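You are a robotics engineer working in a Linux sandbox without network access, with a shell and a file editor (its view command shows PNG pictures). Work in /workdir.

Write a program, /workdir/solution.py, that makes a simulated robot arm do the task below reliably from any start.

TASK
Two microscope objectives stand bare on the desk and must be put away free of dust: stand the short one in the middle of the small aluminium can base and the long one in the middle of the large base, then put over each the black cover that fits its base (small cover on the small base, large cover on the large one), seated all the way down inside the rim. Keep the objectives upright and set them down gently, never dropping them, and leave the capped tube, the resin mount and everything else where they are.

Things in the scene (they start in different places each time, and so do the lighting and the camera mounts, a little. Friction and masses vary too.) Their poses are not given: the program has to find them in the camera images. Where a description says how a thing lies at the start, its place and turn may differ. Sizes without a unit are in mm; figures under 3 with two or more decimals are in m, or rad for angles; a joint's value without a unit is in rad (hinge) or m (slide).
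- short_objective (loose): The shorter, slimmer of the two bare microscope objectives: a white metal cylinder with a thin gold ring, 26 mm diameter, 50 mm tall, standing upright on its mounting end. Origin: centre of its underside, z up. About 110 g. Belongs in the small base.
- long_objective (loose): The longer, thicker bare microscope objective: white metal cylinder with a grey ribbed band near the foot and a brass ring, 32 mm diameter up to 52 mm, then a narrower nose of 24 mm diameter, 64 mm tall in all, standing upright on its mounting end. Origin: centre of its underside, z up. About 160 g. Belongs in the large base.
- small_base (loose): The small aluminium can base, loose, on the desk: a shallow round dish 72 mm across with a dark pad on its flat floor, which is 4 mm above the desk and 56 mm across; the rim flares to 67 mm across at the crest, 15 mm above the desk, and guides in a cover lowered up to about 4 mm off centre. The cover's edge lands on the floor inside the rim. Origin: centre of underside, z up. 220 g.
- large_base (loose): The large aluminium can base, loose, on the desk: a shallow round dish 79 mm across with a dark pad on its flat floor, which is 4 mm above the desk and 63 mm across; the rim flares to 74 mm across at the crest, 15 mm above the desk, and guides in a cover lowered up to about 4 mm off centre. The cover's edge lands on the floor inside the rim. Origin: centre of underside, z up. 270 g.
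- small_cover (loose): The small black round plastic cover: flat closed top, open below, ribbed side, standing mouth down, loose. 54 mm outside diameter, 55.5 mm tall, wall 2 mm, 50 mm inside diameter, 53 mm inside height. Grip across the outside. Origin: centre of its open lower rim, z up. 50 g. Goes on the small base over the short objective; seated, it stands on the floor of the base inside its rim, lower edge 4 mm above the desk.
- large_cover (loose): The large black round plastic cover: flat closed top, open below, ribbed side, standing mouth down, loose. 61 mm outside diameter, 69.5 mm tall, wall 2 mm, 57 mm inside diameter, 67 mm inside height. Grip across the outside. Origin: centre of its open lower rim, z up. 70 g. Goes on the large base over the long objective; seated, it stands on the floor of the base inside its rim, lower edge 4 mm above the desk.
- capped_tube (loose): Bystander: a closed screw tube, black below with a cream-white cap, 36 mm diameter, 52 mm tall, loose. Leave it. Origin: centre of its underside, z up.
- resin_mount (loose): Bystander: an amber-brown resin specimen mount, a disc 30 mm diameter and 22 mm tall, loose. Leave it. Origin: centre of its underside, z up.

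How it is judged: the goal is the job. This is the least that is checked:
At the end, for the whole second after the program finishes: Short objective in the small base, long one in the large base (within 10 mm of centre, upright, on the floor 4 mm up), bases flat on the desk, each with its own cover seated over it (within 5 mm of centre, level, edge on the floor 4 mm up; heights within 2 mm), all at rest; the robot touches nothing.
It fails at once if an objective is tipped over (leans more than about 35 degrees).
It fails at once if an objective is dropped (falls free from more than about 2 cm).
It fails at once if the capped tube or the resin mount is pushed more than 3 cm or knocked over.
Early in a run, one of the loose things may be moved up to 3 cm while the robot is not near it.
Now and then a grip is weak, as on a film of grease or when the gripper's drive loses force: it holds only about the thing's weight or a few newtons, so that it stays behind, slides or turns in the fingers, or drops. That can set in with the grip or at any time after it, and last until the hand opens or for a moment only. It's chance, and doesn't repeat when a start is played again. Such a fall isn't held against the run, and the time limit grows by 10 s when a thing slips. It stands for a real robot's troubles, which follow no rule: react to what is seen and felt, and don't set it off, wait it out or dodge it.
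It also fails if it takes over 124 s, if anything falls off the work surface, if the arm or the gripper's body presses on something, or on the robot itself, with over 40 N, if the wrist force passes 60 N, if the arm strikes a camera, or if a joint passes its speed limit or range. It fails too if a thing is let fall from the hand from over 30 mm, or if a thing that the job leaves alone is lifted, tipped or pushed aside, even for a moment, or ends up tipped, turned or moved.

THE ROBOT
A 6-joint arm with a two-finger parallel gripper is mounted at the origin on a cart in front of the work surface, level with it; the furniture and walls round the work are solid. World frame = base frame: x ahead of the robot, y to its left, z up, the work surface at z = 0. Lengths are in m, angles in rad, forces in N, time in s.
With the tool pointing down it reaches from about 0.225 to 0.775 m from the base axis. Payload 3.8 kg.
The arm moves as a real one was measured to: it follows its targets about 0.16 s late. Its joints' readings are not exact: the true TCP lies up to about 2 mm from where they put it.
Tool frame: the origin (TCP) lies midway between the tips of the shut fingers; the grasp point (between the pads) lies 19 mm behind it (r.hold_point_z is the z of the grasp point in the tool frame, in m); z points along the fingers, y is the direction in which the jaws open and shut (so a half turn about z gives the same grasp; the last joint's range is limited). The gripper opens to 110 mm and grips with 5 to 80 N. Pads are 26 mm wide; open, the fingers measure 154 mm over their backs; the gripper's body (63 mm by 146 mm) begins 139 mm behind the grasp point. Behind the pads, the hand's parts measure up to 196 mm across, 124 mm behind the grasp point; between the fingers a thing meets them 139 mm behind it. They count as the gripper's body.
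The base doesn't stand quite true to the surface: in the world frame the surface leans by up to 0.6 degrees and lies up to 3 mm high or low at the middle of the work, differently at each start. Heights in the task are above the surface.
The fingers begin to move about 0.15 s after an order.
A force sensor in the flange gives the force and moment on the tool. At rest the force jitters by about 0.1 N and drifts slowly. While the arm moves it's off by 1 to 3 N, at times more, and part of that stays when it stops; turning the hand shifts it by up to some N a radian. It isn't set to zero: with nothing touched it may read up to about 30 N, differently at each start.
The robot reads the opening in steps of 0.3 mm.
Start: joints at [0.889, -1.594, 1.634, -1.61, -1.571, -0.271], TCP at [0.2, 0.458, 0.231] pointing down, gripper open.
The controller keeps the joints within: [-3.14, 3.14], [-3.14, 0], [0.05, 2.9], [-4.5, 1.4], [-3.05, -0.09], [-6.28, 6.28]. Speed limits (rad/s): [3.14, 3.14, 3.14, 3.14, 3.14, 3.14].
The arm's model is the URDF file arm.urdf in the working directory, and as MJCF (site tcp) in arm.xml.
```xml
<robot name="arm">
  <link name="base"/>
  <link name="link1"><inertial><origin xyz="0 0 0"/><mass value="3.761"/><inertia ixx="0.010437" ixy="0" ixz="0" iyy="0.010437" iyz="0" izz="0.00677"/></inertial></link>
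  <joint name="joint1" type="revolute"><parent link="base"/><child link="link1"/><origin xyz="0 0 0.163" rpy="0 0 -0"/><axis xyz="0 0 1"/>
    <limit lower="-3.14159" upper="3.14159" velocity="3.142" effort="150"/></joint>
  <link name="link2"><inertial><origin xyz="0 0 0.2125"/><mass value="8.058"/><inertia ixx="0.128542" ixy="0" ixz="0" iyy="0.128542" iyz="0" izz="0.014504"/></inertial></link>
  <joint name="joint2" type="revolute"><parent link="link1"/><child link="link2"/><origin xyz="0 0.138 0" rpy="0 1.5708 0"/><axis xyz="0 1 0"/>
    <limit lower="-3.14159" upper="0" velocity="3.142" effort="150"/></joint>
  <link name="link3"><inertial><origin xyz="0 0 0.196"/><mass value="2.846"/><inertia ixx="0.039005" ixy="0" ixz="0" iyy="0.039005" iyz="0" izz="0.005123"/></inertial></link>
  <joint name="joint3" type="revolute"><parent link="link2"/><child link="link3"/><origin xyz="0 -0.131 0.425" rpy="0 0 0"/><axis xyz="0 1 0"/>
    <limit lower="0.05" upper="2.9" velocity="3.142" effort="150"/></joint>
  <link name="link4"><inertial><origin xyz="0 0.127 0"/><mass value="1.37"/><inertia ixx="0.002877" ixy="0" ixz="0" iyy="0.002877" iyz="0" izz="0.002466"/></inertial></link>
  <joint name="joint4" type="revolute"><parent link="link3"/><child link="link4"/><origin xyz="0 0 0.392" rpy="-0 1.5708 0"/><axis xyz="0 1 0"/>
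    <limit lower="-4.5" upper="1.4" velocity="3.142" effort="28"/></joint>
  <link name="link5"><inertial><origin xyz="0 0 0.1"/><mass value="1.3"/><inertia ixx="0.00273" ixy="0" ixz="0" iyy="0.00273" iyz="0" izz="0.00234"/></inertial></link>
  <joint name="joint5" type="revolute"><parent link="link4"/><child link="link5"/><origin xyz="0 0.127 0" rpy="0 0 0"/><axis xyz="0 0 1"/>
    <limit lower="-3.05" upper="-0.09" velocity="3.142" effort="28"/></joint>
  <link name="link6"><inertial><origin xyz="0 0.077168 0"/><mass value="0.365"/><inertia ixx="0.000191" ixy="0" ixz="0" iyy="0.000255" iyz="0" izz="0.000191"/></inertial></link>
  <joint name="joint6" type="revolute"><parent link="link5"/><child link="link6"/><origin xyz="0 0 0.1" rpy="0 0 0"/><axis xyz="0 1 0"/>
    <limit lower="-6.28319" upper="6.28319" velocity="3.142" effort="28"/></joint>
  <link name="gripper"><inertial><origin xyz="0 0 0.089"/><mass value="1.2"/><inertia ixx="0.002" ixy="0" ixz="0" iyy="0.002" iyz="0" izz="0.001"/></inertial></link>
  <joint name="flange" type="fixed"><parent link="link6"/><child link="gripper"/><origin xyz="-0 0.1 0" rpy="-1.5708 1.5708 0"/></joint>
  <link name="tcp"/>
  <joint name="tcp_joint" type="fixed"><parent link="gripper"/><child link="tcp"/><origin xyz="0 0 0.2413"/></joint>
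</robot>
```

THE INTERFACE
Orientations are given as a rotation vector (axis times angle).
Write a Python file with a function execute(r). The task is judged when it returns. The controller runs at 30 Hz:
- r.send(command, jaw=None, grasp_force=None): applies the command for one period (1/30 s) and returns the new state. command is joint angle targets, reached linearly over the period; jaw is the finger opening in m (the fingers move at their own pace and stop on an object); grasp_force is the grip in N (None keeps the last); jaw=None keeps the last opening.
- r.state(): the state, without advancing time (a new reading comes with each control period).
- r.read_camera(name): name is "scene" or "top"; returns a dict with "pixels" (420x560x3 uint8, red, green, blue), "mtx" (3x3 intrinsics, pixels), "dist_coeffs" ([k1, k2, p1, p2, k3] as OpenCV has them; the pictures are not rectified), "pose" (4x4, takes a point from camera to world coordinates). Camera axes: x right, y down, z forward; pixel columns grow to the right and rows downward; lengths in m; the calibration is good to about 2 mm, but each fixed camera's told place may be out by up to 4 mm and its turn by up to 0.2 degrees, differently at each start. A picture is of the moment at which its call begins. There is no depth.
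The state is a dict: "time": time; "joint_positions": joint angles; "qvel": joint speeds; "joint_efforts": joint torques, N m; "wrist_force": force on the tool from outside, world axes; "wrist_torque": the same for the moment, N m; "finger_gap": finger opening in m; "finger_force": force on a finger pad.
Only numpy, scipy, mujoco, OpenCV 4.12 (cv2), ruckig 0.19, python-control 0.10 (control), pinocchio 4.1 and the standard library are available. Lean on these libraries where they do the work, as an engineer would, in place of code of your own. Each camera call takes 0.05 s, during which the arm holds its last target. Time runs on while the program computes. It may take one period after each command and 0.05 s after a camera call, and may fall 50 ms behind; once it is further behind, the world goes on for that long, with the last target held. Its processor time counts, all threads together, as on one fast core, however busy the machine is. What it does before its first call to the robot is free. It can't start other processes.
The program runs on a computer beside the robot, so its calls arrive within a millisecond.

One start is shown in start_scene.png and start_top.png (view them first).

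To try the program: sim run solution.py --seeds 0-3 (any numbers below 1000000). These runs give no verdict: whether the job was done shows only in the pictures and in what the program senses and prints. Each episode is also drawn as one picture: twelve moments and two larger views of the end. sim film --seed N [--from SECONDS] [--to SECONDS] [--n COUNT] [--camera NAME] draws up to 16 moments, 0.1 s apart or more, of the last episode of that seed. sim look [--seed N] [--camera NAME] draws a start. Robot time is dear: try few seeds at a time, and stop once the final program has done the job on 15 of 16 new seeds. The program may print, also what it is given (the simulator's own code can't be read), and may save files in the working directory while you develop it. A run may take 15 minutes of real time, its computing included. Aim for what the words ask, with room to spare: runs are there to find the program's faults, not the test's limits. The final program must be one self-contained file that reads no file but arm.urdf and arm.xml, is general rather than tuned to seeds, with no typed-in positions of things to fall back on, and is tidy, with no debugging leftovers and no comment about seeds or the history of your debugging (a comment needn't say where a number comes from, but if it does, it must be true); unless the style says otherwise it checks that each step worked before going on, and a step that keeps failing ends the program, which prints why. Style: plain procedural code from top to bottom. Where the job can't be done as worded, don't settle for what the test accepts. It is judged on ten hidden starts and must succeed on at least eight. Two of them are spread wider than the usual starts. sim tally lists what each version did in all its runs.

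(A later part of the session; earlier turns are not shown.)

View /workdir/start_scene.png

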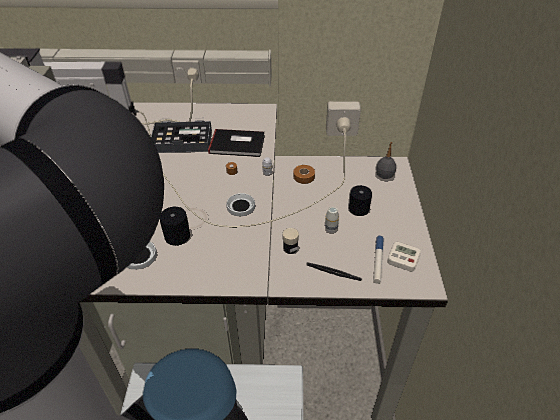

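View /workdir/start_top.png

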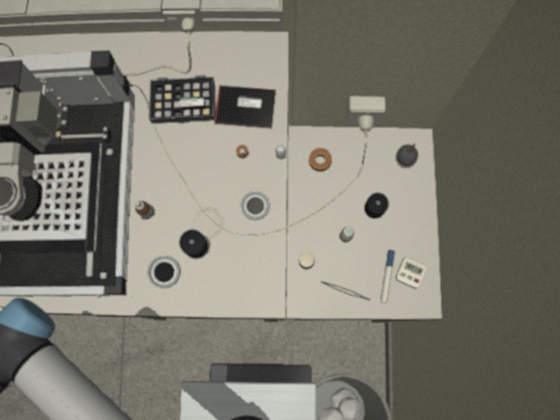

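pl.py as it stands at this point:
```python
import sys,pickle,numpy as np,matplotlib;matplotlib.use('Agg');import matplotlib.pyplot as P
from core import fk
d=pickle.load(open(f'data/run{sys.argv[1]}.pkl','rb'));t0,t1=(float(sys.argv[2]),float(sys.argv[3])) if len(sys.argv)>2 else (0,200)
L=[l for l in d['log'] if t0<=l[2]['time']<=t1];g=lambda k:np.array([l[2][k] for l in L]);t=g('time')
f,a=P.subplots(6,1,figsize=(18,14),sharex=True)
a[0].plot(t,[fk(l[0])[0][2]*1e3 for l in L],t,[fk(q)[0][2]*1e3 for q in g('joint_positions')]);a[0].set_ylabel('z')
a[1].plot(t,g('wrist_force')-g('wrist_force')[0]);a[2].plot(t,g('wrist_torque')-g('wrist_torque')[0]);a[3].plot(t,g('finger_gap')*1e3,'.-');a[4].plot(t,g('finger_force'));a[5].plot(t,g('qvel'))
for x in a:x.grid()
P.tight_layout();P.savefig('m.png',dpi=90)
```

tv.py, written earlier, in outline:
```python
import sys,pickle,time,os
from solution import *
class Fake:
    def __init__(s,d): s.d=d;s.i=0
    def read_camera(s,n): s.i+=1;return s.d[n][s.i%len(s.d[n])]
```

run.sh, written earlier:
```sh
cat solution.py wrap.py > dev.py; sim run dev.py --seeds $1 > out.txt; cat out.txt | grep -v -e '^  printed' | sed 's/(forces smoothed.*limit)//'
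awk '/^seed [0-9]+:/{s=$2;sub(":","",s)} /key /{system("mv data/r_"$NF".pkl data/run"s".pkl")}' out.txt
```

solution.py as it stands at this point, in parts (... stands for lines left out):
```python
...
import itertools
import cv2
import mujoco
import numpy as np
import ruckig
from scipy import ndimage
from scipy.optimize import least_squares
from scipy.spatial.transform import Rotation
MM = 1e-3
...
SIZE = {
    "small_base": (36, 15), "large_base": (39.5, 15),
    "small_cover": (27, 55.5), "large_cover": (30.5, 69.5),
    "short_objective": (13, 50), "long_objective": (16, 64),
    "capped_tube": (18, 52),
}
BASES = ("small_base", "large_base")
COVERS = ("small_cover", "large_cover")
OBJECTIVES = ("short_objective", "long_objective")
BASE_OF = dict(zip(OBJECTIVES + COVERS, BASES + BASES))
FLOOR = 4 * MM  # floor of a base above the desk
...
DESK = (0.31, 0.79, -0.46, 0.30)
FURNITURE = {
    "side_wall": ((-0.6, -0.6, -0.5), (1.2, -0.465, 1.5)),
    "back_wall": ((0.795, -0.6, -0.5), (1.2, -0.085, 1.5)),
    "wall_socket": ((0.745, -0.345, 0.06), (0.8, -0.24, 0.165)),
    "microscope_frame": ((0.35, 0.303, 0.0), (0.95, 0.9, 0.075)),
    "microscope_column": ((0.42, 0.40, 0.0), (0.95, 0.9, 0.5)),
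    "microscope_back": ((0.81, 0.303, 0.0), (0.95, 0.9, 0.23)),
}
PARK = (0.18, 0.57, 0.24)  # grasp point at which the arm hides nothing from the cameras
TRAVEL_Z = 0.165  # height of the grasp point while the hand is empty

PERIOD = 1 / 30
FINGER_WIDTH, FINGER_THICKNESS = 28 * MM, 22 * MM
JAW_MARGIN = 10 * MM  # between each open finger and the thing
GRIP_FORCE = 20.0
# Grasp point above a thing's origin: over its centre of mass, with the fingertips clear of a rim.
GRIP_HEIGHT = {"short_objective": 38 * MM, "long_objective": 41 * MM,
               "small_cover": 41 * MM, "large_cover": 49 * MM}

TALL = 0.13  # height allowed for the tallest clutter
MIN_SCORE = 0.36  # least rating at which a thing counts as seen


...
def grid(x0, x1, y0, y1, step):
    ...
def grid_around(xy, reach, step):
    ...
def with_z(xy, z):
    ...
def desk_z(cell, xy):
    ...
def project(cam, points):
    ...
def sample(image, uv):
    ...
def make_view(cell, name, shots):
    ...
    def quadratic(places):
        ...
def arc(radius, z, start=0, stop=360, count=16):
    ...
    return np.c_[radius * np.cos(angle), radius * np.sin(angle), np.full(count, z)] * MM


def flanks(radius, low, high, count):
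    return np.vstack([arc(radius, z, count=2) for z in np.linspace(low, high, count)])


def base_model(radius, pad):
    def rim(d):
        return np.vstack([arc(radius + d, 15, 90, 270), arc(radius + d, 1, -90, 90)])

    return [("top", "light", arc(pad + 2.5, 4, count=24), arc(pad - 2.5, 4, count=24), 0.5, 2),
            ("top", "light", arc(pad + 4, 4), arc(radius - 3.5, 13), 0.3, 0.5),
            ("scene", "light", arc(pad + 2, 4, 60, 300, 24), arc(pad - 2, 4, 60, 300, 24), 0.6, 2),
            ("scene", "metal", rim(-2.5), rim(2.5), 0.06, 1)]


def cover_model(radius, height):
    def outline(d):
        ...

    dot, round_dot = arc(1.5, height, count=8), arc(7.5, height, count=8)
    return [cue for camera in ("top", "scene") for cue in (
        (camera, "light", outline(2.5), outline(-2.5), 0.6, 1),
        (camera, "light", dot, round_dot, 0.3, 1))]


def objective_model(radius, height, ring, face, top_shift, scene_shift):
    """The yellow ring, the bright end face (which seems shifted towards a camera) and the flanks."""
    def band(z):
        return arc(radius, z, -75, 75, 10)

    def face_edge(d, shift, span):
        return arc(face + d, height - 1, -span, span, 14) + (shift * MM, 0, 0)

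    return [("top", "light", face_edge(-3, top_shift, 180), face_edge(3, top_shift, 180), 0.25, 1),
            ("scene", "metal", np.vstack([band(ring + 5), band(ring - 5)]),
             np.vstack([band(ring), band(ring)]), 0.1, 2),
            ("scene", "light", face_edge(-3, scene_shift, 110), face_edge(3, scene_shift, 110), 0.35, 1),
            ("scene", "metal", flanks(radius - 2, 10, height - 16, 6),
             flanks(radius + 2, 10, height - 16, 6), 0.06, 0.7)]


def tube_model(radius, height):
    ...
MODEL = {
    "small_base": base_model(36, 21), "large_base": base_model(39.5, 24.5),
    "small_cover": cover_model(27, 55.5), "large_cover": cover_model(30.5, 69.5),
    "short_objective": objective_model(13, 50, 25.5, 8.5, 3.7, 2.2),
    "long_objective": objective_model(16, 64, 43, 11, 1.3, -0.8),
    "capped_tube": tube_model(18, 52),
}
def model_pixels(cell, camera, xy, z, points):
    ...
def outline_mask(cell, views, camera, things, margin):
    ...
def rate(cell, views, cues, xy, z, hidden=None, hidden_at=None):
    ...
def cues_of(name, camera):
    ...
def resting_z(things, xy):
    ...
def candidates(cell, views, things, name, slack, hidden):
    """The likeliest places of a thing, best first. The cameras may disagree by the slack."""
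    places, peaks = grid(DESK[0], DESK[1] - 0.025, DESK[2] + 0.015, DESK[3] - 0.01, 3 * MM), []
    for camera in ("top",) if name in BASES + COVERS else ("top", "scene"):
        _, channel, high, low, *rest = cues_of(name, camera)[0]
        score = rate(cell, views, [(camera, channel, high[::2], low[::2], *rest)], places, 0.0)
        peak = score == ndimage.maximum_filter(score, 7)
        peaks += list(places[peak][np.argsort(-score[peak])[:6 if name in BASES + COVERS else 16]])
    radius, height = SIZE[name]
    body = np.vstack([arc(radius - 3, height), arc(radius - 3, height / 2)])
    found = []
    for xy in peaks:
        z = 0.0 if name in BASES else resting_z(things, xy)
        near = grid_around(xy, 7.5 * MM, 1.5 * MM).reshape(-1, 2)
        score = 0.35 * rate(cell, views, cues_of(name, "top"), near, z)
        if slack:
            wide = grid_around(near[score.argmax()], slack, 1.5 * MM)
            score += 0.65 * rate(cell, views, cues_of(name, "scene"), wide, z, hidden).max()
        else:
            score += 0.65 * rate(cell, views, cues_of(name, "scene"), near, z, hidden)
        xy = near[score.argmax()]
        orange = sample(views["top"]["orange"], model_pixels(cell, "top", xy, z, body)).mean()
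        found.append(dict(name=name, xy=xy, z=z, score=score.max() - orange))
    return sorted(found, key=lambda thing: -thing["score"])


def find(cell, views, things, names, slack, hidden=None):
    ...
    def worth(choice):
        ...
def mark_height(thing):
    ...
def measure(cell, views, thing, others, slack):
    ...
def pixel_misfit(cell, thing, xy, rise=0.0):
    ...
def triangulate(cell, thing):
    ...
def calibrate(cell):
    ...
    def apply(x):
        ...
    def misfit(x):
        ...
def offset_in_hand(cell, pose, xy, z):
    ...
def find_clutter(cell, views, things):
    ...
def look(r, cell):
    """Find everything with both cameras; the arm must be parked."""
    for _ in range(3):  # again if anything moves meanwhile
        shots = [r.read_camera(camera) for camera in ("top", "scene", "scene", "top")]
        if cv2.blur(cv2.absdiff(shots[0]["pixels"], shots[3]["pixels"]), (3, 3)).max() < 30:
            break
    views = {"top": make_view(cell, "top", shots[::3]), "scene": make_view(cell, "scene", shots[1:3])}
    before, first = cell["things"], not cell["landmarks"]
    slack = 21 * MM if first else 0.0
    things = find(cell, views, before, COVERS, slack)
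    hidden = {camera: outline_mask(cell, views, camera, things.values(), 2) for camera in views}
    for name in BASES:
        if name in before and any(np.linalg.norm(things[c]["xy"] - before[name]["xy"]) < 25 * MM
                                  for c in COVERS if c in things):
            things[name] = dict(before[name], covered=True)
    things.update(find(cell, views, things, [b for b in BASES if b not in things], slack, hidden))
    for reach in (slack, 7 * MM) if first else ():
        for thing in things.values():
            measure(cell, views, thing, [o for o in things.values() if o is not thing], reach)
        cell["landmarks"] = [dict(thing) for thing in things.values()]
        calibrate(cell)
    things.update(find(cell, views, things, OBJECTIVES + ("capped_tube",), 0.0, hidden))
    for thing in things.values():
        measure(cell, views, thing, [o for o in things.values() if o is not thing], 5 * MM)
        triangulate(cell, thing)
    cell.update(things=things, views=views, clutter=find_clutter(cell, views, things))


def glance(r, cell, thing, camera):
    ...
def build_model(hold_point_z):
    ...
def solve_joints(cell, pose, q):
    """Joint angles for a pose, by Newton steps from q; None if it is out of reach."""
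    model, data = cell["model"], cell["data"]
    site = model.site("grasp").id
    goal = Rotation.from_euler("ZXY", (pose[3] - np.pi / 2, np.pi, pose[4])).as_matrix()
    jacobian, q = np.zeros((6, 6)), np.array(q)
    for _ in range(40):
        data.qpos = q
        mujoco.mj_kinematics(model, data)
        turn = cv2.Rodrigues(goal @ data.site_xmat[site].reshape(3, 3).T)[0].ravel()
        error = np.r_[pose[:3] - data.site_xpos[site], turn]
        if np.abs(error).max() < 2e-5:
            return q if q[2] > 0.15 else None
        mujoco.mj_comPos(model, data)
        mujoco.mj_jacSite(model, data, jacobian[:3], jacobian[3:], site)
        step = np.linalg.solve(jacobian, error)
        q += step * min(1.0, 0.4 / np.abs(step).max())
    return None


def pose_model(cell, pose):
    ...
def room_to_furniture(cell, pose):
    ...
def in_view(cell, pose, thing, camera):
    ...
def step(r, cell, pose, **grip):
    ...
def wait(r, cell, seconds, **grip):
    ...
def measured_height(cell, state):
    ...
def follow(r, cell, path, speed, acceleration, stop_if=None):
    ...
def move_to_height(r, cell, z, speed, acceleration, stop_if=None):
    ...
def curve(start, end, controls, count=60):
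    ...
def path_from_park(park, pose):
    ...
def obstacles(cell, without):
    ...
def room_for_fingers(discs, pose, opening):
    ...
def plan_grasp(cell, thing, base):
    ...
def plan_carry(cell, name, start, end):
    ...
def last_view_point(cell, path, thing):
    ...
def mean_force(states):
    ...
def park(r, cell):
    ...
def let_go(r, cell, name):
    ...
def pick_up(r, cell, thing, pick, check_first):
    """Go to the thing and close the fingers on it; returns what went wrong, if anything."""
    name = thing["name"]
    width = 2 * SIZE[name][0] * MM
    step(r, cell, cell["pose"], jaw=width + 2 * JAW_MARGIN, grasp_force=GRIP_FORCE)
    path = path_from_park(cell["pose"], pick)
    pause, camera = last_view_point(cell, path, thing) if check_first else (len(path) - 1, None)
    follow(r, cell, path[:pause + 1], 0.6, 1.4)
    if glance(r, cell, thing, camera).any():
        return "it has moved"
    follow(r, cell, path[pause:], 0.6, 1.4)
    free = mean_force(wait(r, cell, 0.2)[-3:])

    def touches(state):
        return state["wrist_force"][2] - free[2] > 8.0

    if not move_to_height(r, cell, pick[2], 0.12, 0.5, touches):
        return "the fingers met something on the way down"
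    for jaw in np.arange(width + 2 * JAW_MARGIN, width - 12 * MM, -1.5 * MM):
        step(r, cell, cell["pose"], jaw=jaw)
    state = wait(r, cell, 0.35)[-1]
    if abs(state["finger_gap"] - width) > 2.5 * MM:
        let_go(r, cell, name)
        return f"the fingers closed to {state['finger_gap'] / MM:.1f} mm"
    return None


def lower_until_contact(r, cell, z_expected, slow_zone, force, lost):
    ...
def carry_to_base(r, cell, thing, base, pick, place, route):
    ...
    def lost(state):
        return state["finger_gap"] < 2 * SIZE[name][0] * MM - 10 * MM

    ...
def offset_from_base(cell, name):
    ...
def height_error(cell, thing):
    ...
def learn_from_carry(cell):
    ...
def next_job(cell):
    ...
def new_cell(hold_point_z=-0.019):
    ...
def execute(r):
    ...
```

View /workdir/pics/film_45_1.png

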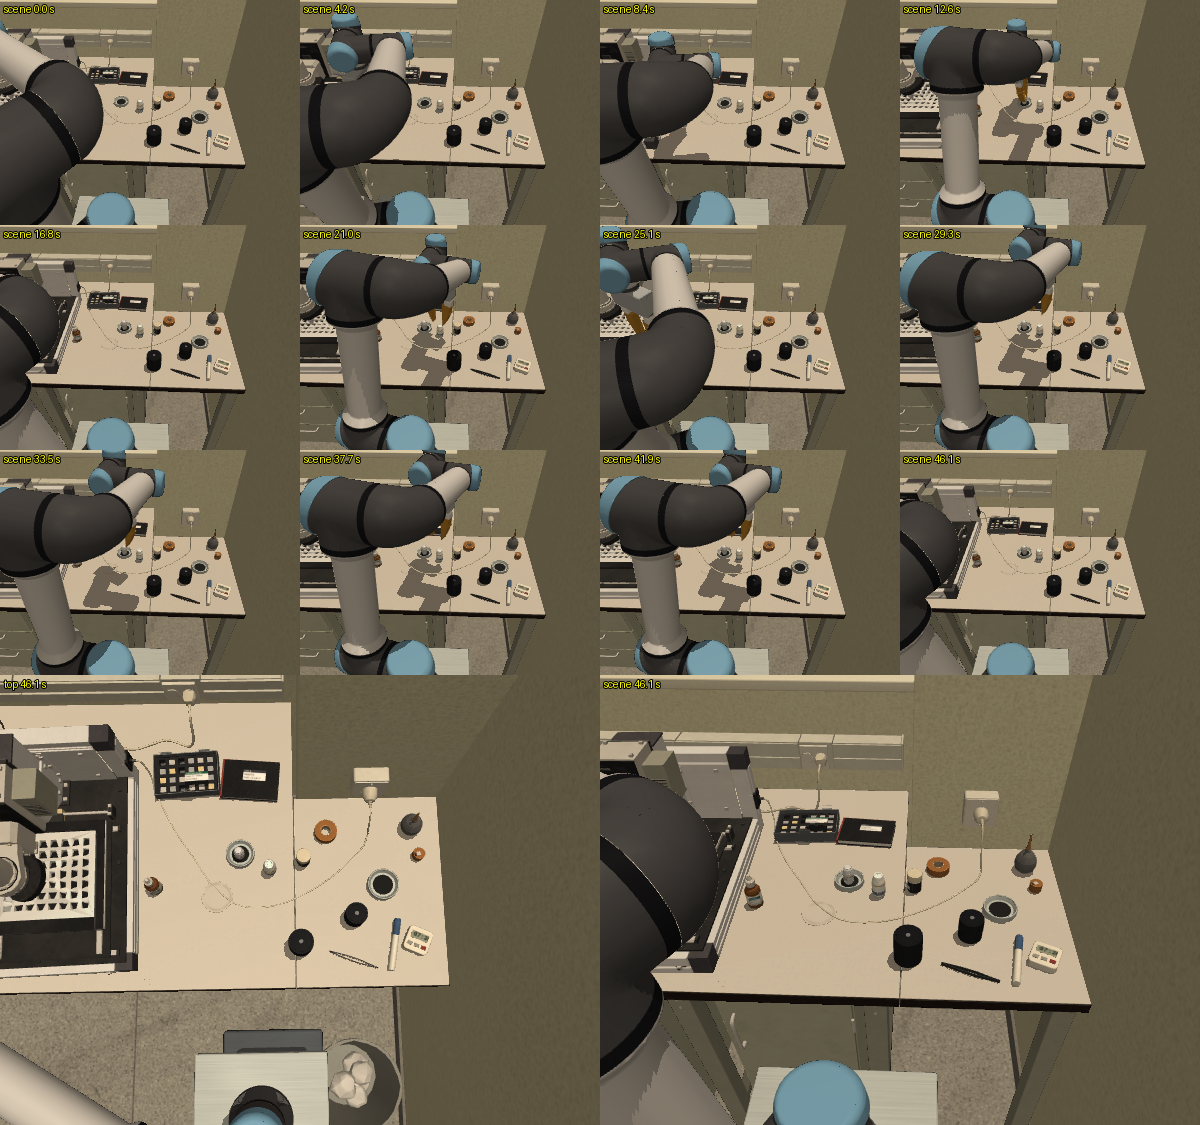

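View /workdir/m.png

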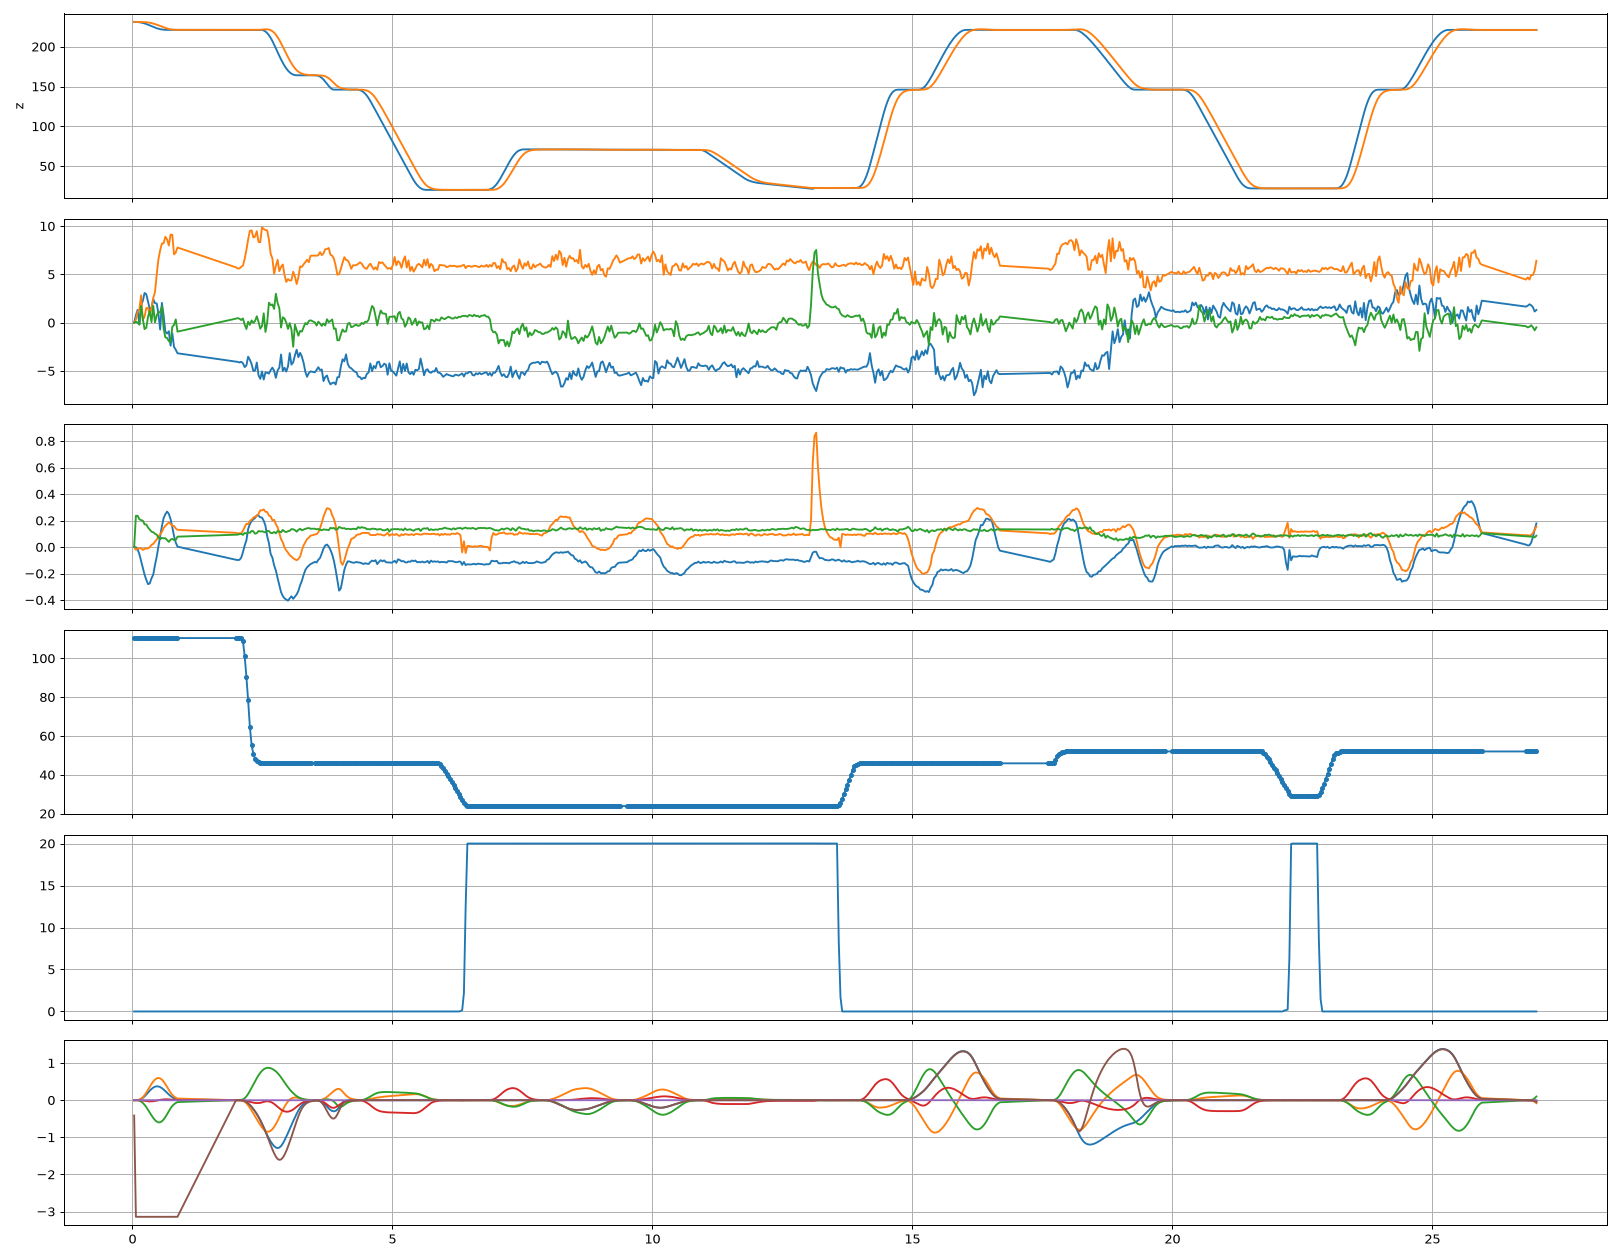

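```bash
cd /workdir; cat > ed.py <<'E'
s=open('solution.py').read()
def rep(a,b):
    global s
    assert a in s,a
    s=s.replace(a,b)
def between(a,b,new):
    global s
    i=s.index(a);j=s.index(b,i) if b else len(s);s=s[:i]+new+s[j:]
def save(): open('solution.py','w').write(s)
E
python3 - <<'E'
from ed import *
rep('(pose[3] - np.pi / 2, np.pi, pose[4])','(pose[3] + np.pi / 2, np.pi, pose[4])')
rep('width - 12 * MM, -1.5','width - 17 * MM, -1.5')
rep('abs(state["finger_gap"] - width) > 2.5 * MM','abs(state["finger_gap"] + PAD_GIVE - width) > 2.8 * MM')
rep('* MM - 10 * MM','* MM - 13.5 * MM')
rep('GRIP_FORCE = 20.0\n','GRIP_FORCE = 20.0\nPAD_GIVE = 2.3 * MM  # the opening reads this much under the width of a gripped thing\n')
save()
E
bash run.sh 0-1; python3 pl.py 0
```

View /workdir/m.png

```text
seed 0: ran (79.98 s, 4.6 s of it while the program computed)
  peaks : {'wrist_N': 9.71, 'joint_speed': 0.98}
    [  1.9] look sc:0.75/2 lc:0.76/2 sb:0.76/2 lb:0.76/2 so:0.65/2 lo:0.70/2 ct:0.80/2
    [  1.9] plan_grasp short_objective (array([0.68 , 0.096, 0.039, 2.793, 0.14 ]), array([ 0.554, -0.405,  0.04 ,  3.142,  0.14 ]), np.float64(0.025340911940936975))
    [  4.1] glance short_objective scene [0.009 0.013]
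    [  4.1] pick_up it has moved
    short_objective: it has moved
    [  6.8] look sc:0.75/2 lc:0.76/2 sb:0.77/2 lb:0.76/2 so:0.66/2 lo:0.70/2 ct:0.80/2
    [  6.8] plan_grasp short_objective (array([ 0.689,  0.109,  0.039,  0.175, -0.14 ]), array([ 0.553, -0.405,  0.04 ,  0.175, -0.14 ]), np.float64(0.026119086387268856))
    [ 19.6] lower_until_contact [-0.248  1.436  4.34 ] dz -0.3
    short_objective: contact -0.3 mm above the expected height [-0.248  1.436  4.34 ]
    [ 24.6] look sc:0.75/2 lc:0.77/2 sb:0.60/2 lb:0.76/2 so:0.58/2(off 2.4,dz 0.7) lo:0.70/2 ct:0.80/2
    [ 24.6] plan_grasp long_objective (array([0.522, 0.147, 0.043, 2.094, 0.   ]), array([ 0.563, -0.275,  0.044,  1.92 ,  0.   ]), np.float64(0.033226377270728635))
    [ 36.7] lower_until_contact [-1.141  1.125  5.52 ] dz 0.0
    long_objective: contact 0.0 mm above the expected height [-1.141  1.125  5.52 ]
    [ 41.4] look sc:0.77/2 lc:0.77/2 sb:0.61/2 lb:0.55/2 so:0.59/2(off 2.3,dz 0.8) lo:0.58/2(off 0.7,dz -2.4) ct:0.80/2
    [ 41.5] plan_grasp small_cover (array([ 0.463,  0.105,  0.043,  0.175, -0.14 ]), array([ 0.552, -0.405,  0.044,  0.175, -0.14 ]), np.float64(0.026472845946585458))
    [ 55.5] lower_until_contact [-0.365  1.797  9.609] dz 0.1
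    small_cover: contact 0.1 mm above the expected height [-0.365  1.797  9.609]
    [ 60.3] look sc:0.72/2(off 1.3,dz 1.8) lc:0.78/2 sb:0.61/0 lb:0.55/2 so:0.43/0 lo:0.60/2(off 0.7,dz -2.3) ct:0.80/2
    [ 60.3] plan_grasp large_cover (array([0.586, 0.045, 0.05 , 1.92 , 0.   ]), array([ 0.563, -0.275,  0.052,  1.92 ,  0.   ]), np.float64(0.027416566172495004))
    [ 74.0] lower_until_contact [-1.757  1.338  9.419] dz -0.1
    large_cover: contact -0.1 mm above the expected height [-1.757  1.338  9.419]
    [ 78.6] look sc:0.72/2(off 1.3,dz 1.6) lc:0.70/2(off 1.5,dz 1.7) sb:0.61/0 lb:0.55/0 so:0.43/0 ct:0.80/2
    Both objectives are put away.
    key 26649886
seed 1: ran (69.76 s, 3.86 s of it while the program computed)
  peaks : {'wrist_N': 11.2, 'joint_speed': 0.92}
    [  2.0] look sc:0.84/2 lc:0.84/2 sb:0.76/2 lb:0.79/2 so:0.69/2 lo:0.73/2 ct:0.83/2
    [  2.0] plan_grasp short_objective (array([0.412, 0.216, 0.039, 2.967, 0.   ]), array([0.651, 0.071, 0.042, 2.967, 0.   ]), np.float64(0.05718155411865042))
    [  9.6] glance small_base top [-0.009 -0.018]
    [ 13.3] lower_until_contact [-2.235 -0.481  6.231] dz -1.0
    short_objective: contact -1.0 mm above the expected height [-2.235 -0.481  6.231]
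    [ 17.7] look sc:0.83/2 lc:0.84/2 sb:0.60/2 lb:0.77/2 so:0.60/2(off 1.3,dz -2.1) lo:0.73/2 ct:0.83/2
    [ 17.8] plan_grasp long_objective (array([ 0.598, -0.028,  0.041,  1.047,  0.   ]), array([ 0.558, -0.309,  0.045,  1.222,  0.   ]), np.float64(0.031557991270113425))
    [ 28.8] lower_until_contact [-0.287  0.26   5.107] dz 0.9
    long_objective: contact 0.9 mm above the expected height [-0.287  0.26   5.107]
    [ 33.6] look sc:0.84/2 lc:0.85/2 sb:0.61/2 lb:0.55/2 so:0.60/2(off 1.2,dz -1.7) lo:0.67/2(off 3.4,dz -2.9) ct:0.84/2
    [ 33.7] plan_grasp small_cover (array([ 0.477, -0.237,  0.041,  0.175,  0.   ]), array([0.642, 0.05 , 0.045, 0.175, 0.   ]), np.float64(0.05369150019131727))
    [ 46.7] lower_until_contact [ 0.335  0.973 10.331] dz -0.7
    small_cover: contact -0.7 mm above the expected height [ 0.335  0.973 10.331]
    [ 51.1] look sc:0.73/2(off 0.6,dz 2.1) lc:0.84/2 sb:0.61/0 lb:0.57/2 so:0.44/0(off 5.5,dz 0.0) lo:0.66/2(off 3.5,dz -2.7) ct:0.84/2
    [ 51.1] plan_grasp large_cover (array([ 0.41 , -0.101,  0.05 ,  1.222,  0.   ]), array([ 0.557, -0.312,  0.053,  1.222,  0.   ]), np.float64(0.051706246511133765))
    [ 63.8] lower_until_contact [-0.381  0.963  9.724] dz -0.0
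    large_cover: contact -0.0 mm above the expected height [-0.381  0.963  9.724]
    [ 68.4] look sc:0.73/2(off 0.6,dz 2.1) lc:0.77/2(off 0.6,dz 1.3) sb:0.61/0 lb:0.57/0 so:0.44/0(off 5.5,dz 0.0) ct:0.84/2
    Both objectives are put away.
    key 27943919
seed 0 drawn, picture: /workdir/pics/film_47_0.png
seed 1 drawn, picture: /workdir/pics/film_47_1.png
2 run
```

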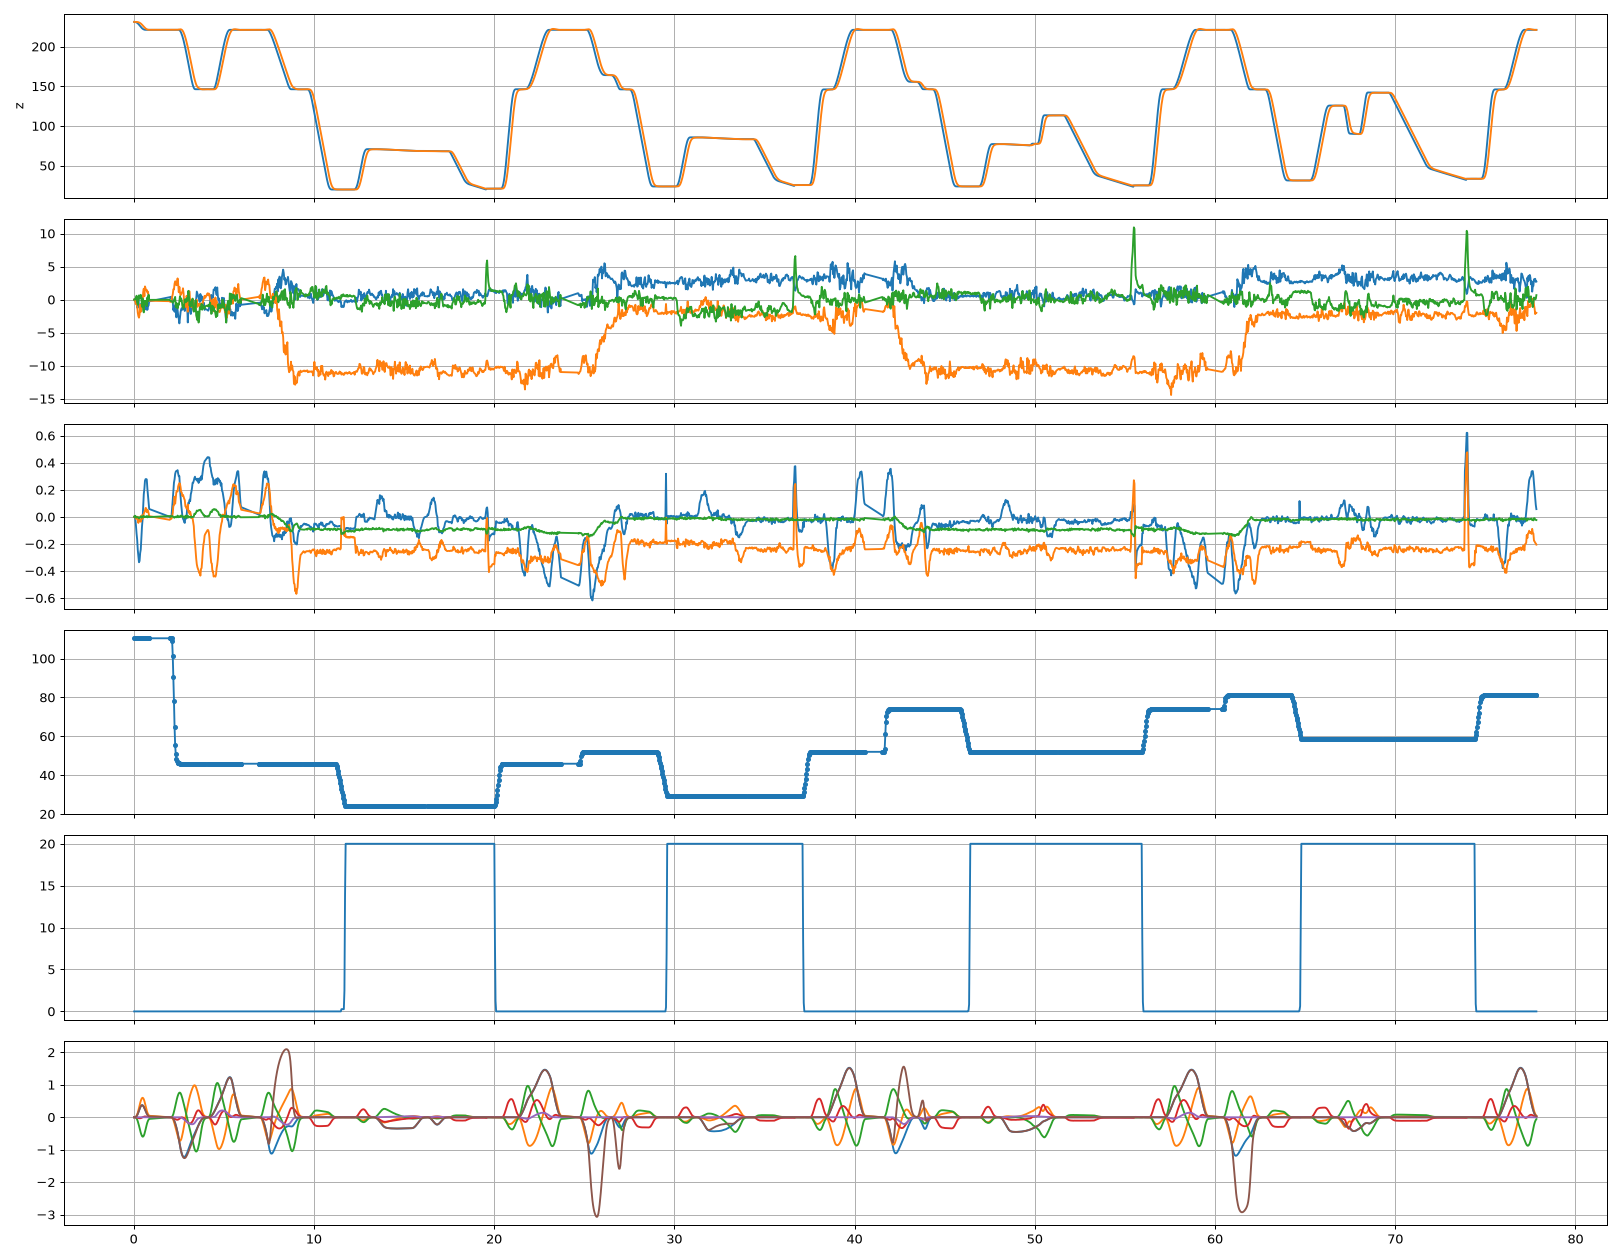

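```bash
cd /workdir; cat > zr.py <<'E'
import sys
from tv import *
rows=[]
for s in sys.argv[1:]:
    d=pickle.load(open(f'data/run{s}.pkl','rb'));T=[t for t,n in d['ev'] if n=='look']
    idx=[max(i for i,c in enumerate(d['cells']) if i==0 or all(offset_from_base(c,k)>.03 for k in COVERS)),-1];row=[]
    for i in idx:
        c=d['cells'][i]
        for b in BASES:
            for n in('top','scene'):
                im=[x for t,m,x in d['shots'] if m==n and t<=T[i]][-1]['pixels']
                u,v=project(c['cams'][n],with_z(c['things'][b]['xy'],.03)).astype(int)
                row.append(cv2.resize(im[v-24:v+24,u-24:u+24,::-1],None,fx=5,fy=5,interpolation=2))
    rows.append(np.hstack(row))
cv2.imwrite('m.png',np.vstack(rows))
E
python3 zr.py 0 1
```

View /workdir/m.png

View /workdir/pics/film_47_0.png

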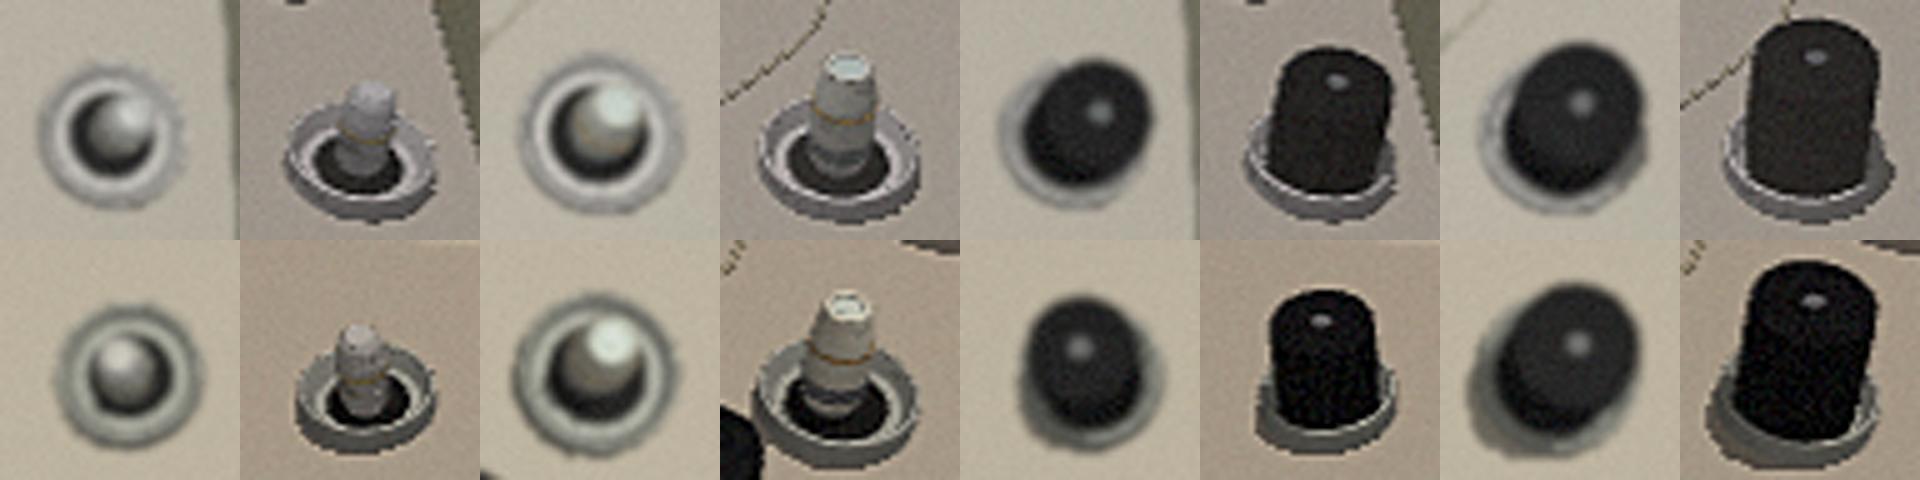

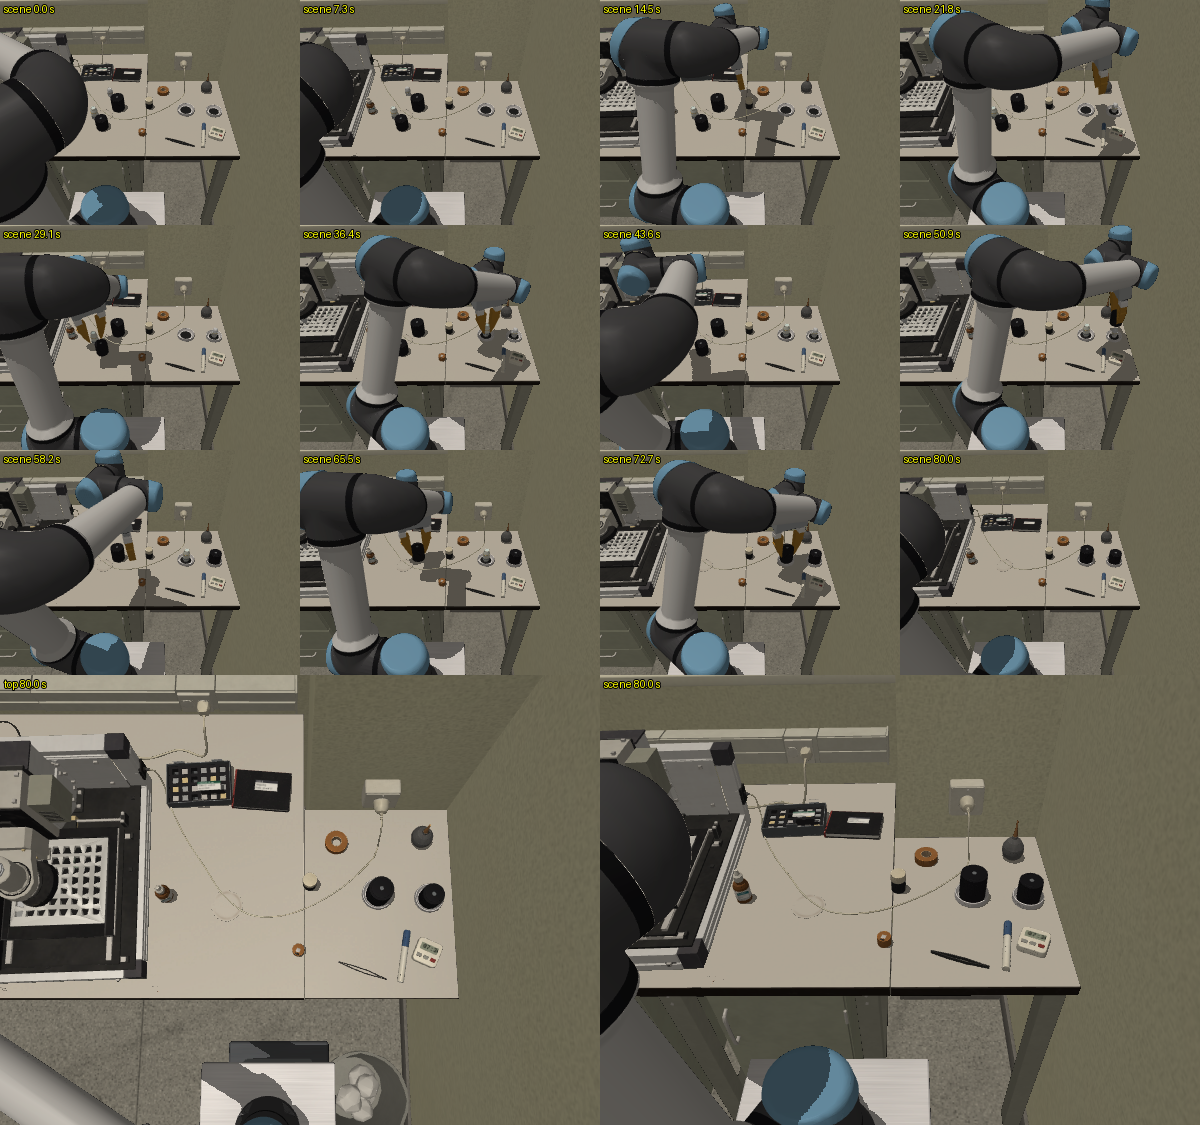

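```bash
cd /workdir; python3 - <<'E'
from ed import *
# models
between('def base_model','def objective_model','''def rim_cue(radius):
    def outline(d):
        return np.vstack([arc(radius + d, 15, 90, 270), arc(radius + d, 1, -90, 90)])

    return "scene", "metal", outline(-2.5), outline(2.5), 0.06, 1


def base_model(radius, pad):
    """The dark pad on the bright floor, and the rim."""
    return [("top", "light", arc(pad + 2.5, 4, count=24), arc(pad - 2.5, 4, count=24), 0.5, 2),
            ("top", "light", arc(pad + 4, 4), arc(radius - 3.5, 13), 0.3, 0.5),
            ("scene", "light", arc(pad + 2, 4, 60, 300, 24), arc(pad - 2, 4, 60, 300, 24), 0.6, 2),
            rim_cue(radius)]


def cover_model(radius, height):
    """The black outline and the pale dot in the middle of the top."""
    def outline(d):
        return np.vstack([arc(radius + d, height - 1, 90, 270, 10), flanks(radius + d, 20, height - 8, 4)])

    def with_foot(d):
        return np.vstack([outline(d), arc(radius + d, 0, -90, 90, 10)])

    dot, round_dot = arc(1.5, height, count=8), arc(7.5, height, count=8)
    return [("top", "light", with_foot(2.5), with_foot(-2.5), 0.6, 1),
            ("top", "light", dot, round_dot, 0.3, 1),
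            ("scene", "light", outline(2.5), outline(-2.5), 0.6, 1),
            ("scene", "light", dot, round_dot, 0.3, 1)]


''')
rep('''        found.append(dict(name=name, xy=xy, z=z, score=score.max() - orange))
''','''        if not any(np.linalg.norm(xy - things[c]["xy"]) < 25 * MM for c in COVERS if c in things):
            found.append(dict(name=name, xy=xy, z=z, score=score.max() - orange))
''')
rep('find(cell, views, before, COVERS, slack)','find(cell, views, {b: before[b] for b in BASES if b in before}, COVERS, slack)')
save()
E
cat > tb.py <<'E'
import sys
from tv import *
for s in sys.argv[1:]:
    d=pickle.load(open(f'data/run{s}.pkl','rb'));T=[t for t,n in d['ev'] if n=='look']
    c=new_cell();c.update(d['cells'][-1]);sh=lambda n:[x for t,m,x in d['shots'] if m==n][-2:]
    look(Fake({n:sh(n) for n in('top','scene')}),c);v=c['views']
    for b,k in zip(BASES,COVERS):
        R=SIZE[b][0];t=c['things'][b];near=grid_around(t['xy'],.008,.0004).reshape(-1,2);o=[]
        for cue in (('scene','metal',arc(R-2.5,1,-90,90),arc(R+2.5,1,-90,90),.06,1),('scene','light',arc(R-1,15,-100,100,24),arc(R,10,-100,100,24),.3,1),
                    ('scene','metal',np.r_[arc(R-2.5,1,-90,90),flanks(R-2.5,3,14,4),arc(R-2.5,15,90,120,4),arc(R-2.5,15,240,270,4)],np.r_[arc(R+2.5,1,-90,90),flanks(R+2.5,3,14,4),arc(R+2.5,15,90,120,4),arc(R+2.5,15,240,270,4)],.06,1)):
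            sc=rate(c,v,[cue],near,0.);w=np.maximum(sc-sc.max()+.15*(sc.max()-np.median(sc)),0);o.append(np.r_[(w@near/w.sum()-t['xy'])*1e3,sc.max()])
        print(s,b,*o,'cover',(c['things'][k]['xy']-t['xy'])*1e3,'%.1f'%(height_error(c,c['things'][k])*1e3),list(c['things'])[4:])
E
python3 tb.py 0 1; python3 tv.py | tail -8
```

```text
0 small_base [-0.16 -0.2   0.72] [-0.88 -0.04  0.58] [-0.56 -0.09  0.74] cover [-0.24 -1.28] -0.1 ['capped_tube']
0 large_base [-0.18 -0.06  0.68] [-0.99  0.17  0.54] [-0.5   0.09  0.71] cover [-0.4  -1.48] 0.0 ['capped_tube']
1 small_base [0.24 0.03 0.82] [-0.92 -0.02  0.48] [ 0.13 -0.27  0.84] cover [ 0.21 -0.64] 0.2 ['capped_tube']
1 large_base [ 0.7  -0.71  0.84] [-0.8   0.1   0.36] [ 0.42 -0.85  0.84] cover [0.28 0.4 ] -0.2 ['capped_tube']
23 0.75s [ 0.24  0.4  -3.36] small_b:0.69/2 large_b:0.69/2 small_c:0.71/2 large_c:0.81/2 short_o:0.65/2 long_ob:0.54/2 capped_:0.78/2
small_cover [-0.01 -0.01  0.02  0.05] [0.02 0.02 0.06 0.09] [0.05 0.04 0.15 0.19]
large_cover [-0.01  0.    0.02 -0.  ] [0.03 0.05 0.08 0.18] [0.08 0.16 0.18 0.64]
small_base [-0.   -0.02 -0.01  0.07] [0.05 0.15 0.11 0.58] [0.2  0.66 0.31 2.49]
large_base [ 0.01  0.01 -0.03 -0.05] [0.03 0.03 0.07 0.12] [0.06 0.12 0.16 0.46]
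short_objective [ 0.03  0.09 -0.01 -0.05] [0.25 0.29 0.1  0.19] [0.87 0.56 0.35 0.36]
long_objective [ 0.05 -0.11 -0.03  0.05] [0.24 0.27 0.1  0.18] [0.57 0.68 0.24 0.41]
capped_tube [-0.06 -0.44  0.01  0.27] [0.38 0.31 0.17 0.18] [1.07 1.42 0.45 0.8 ]
```

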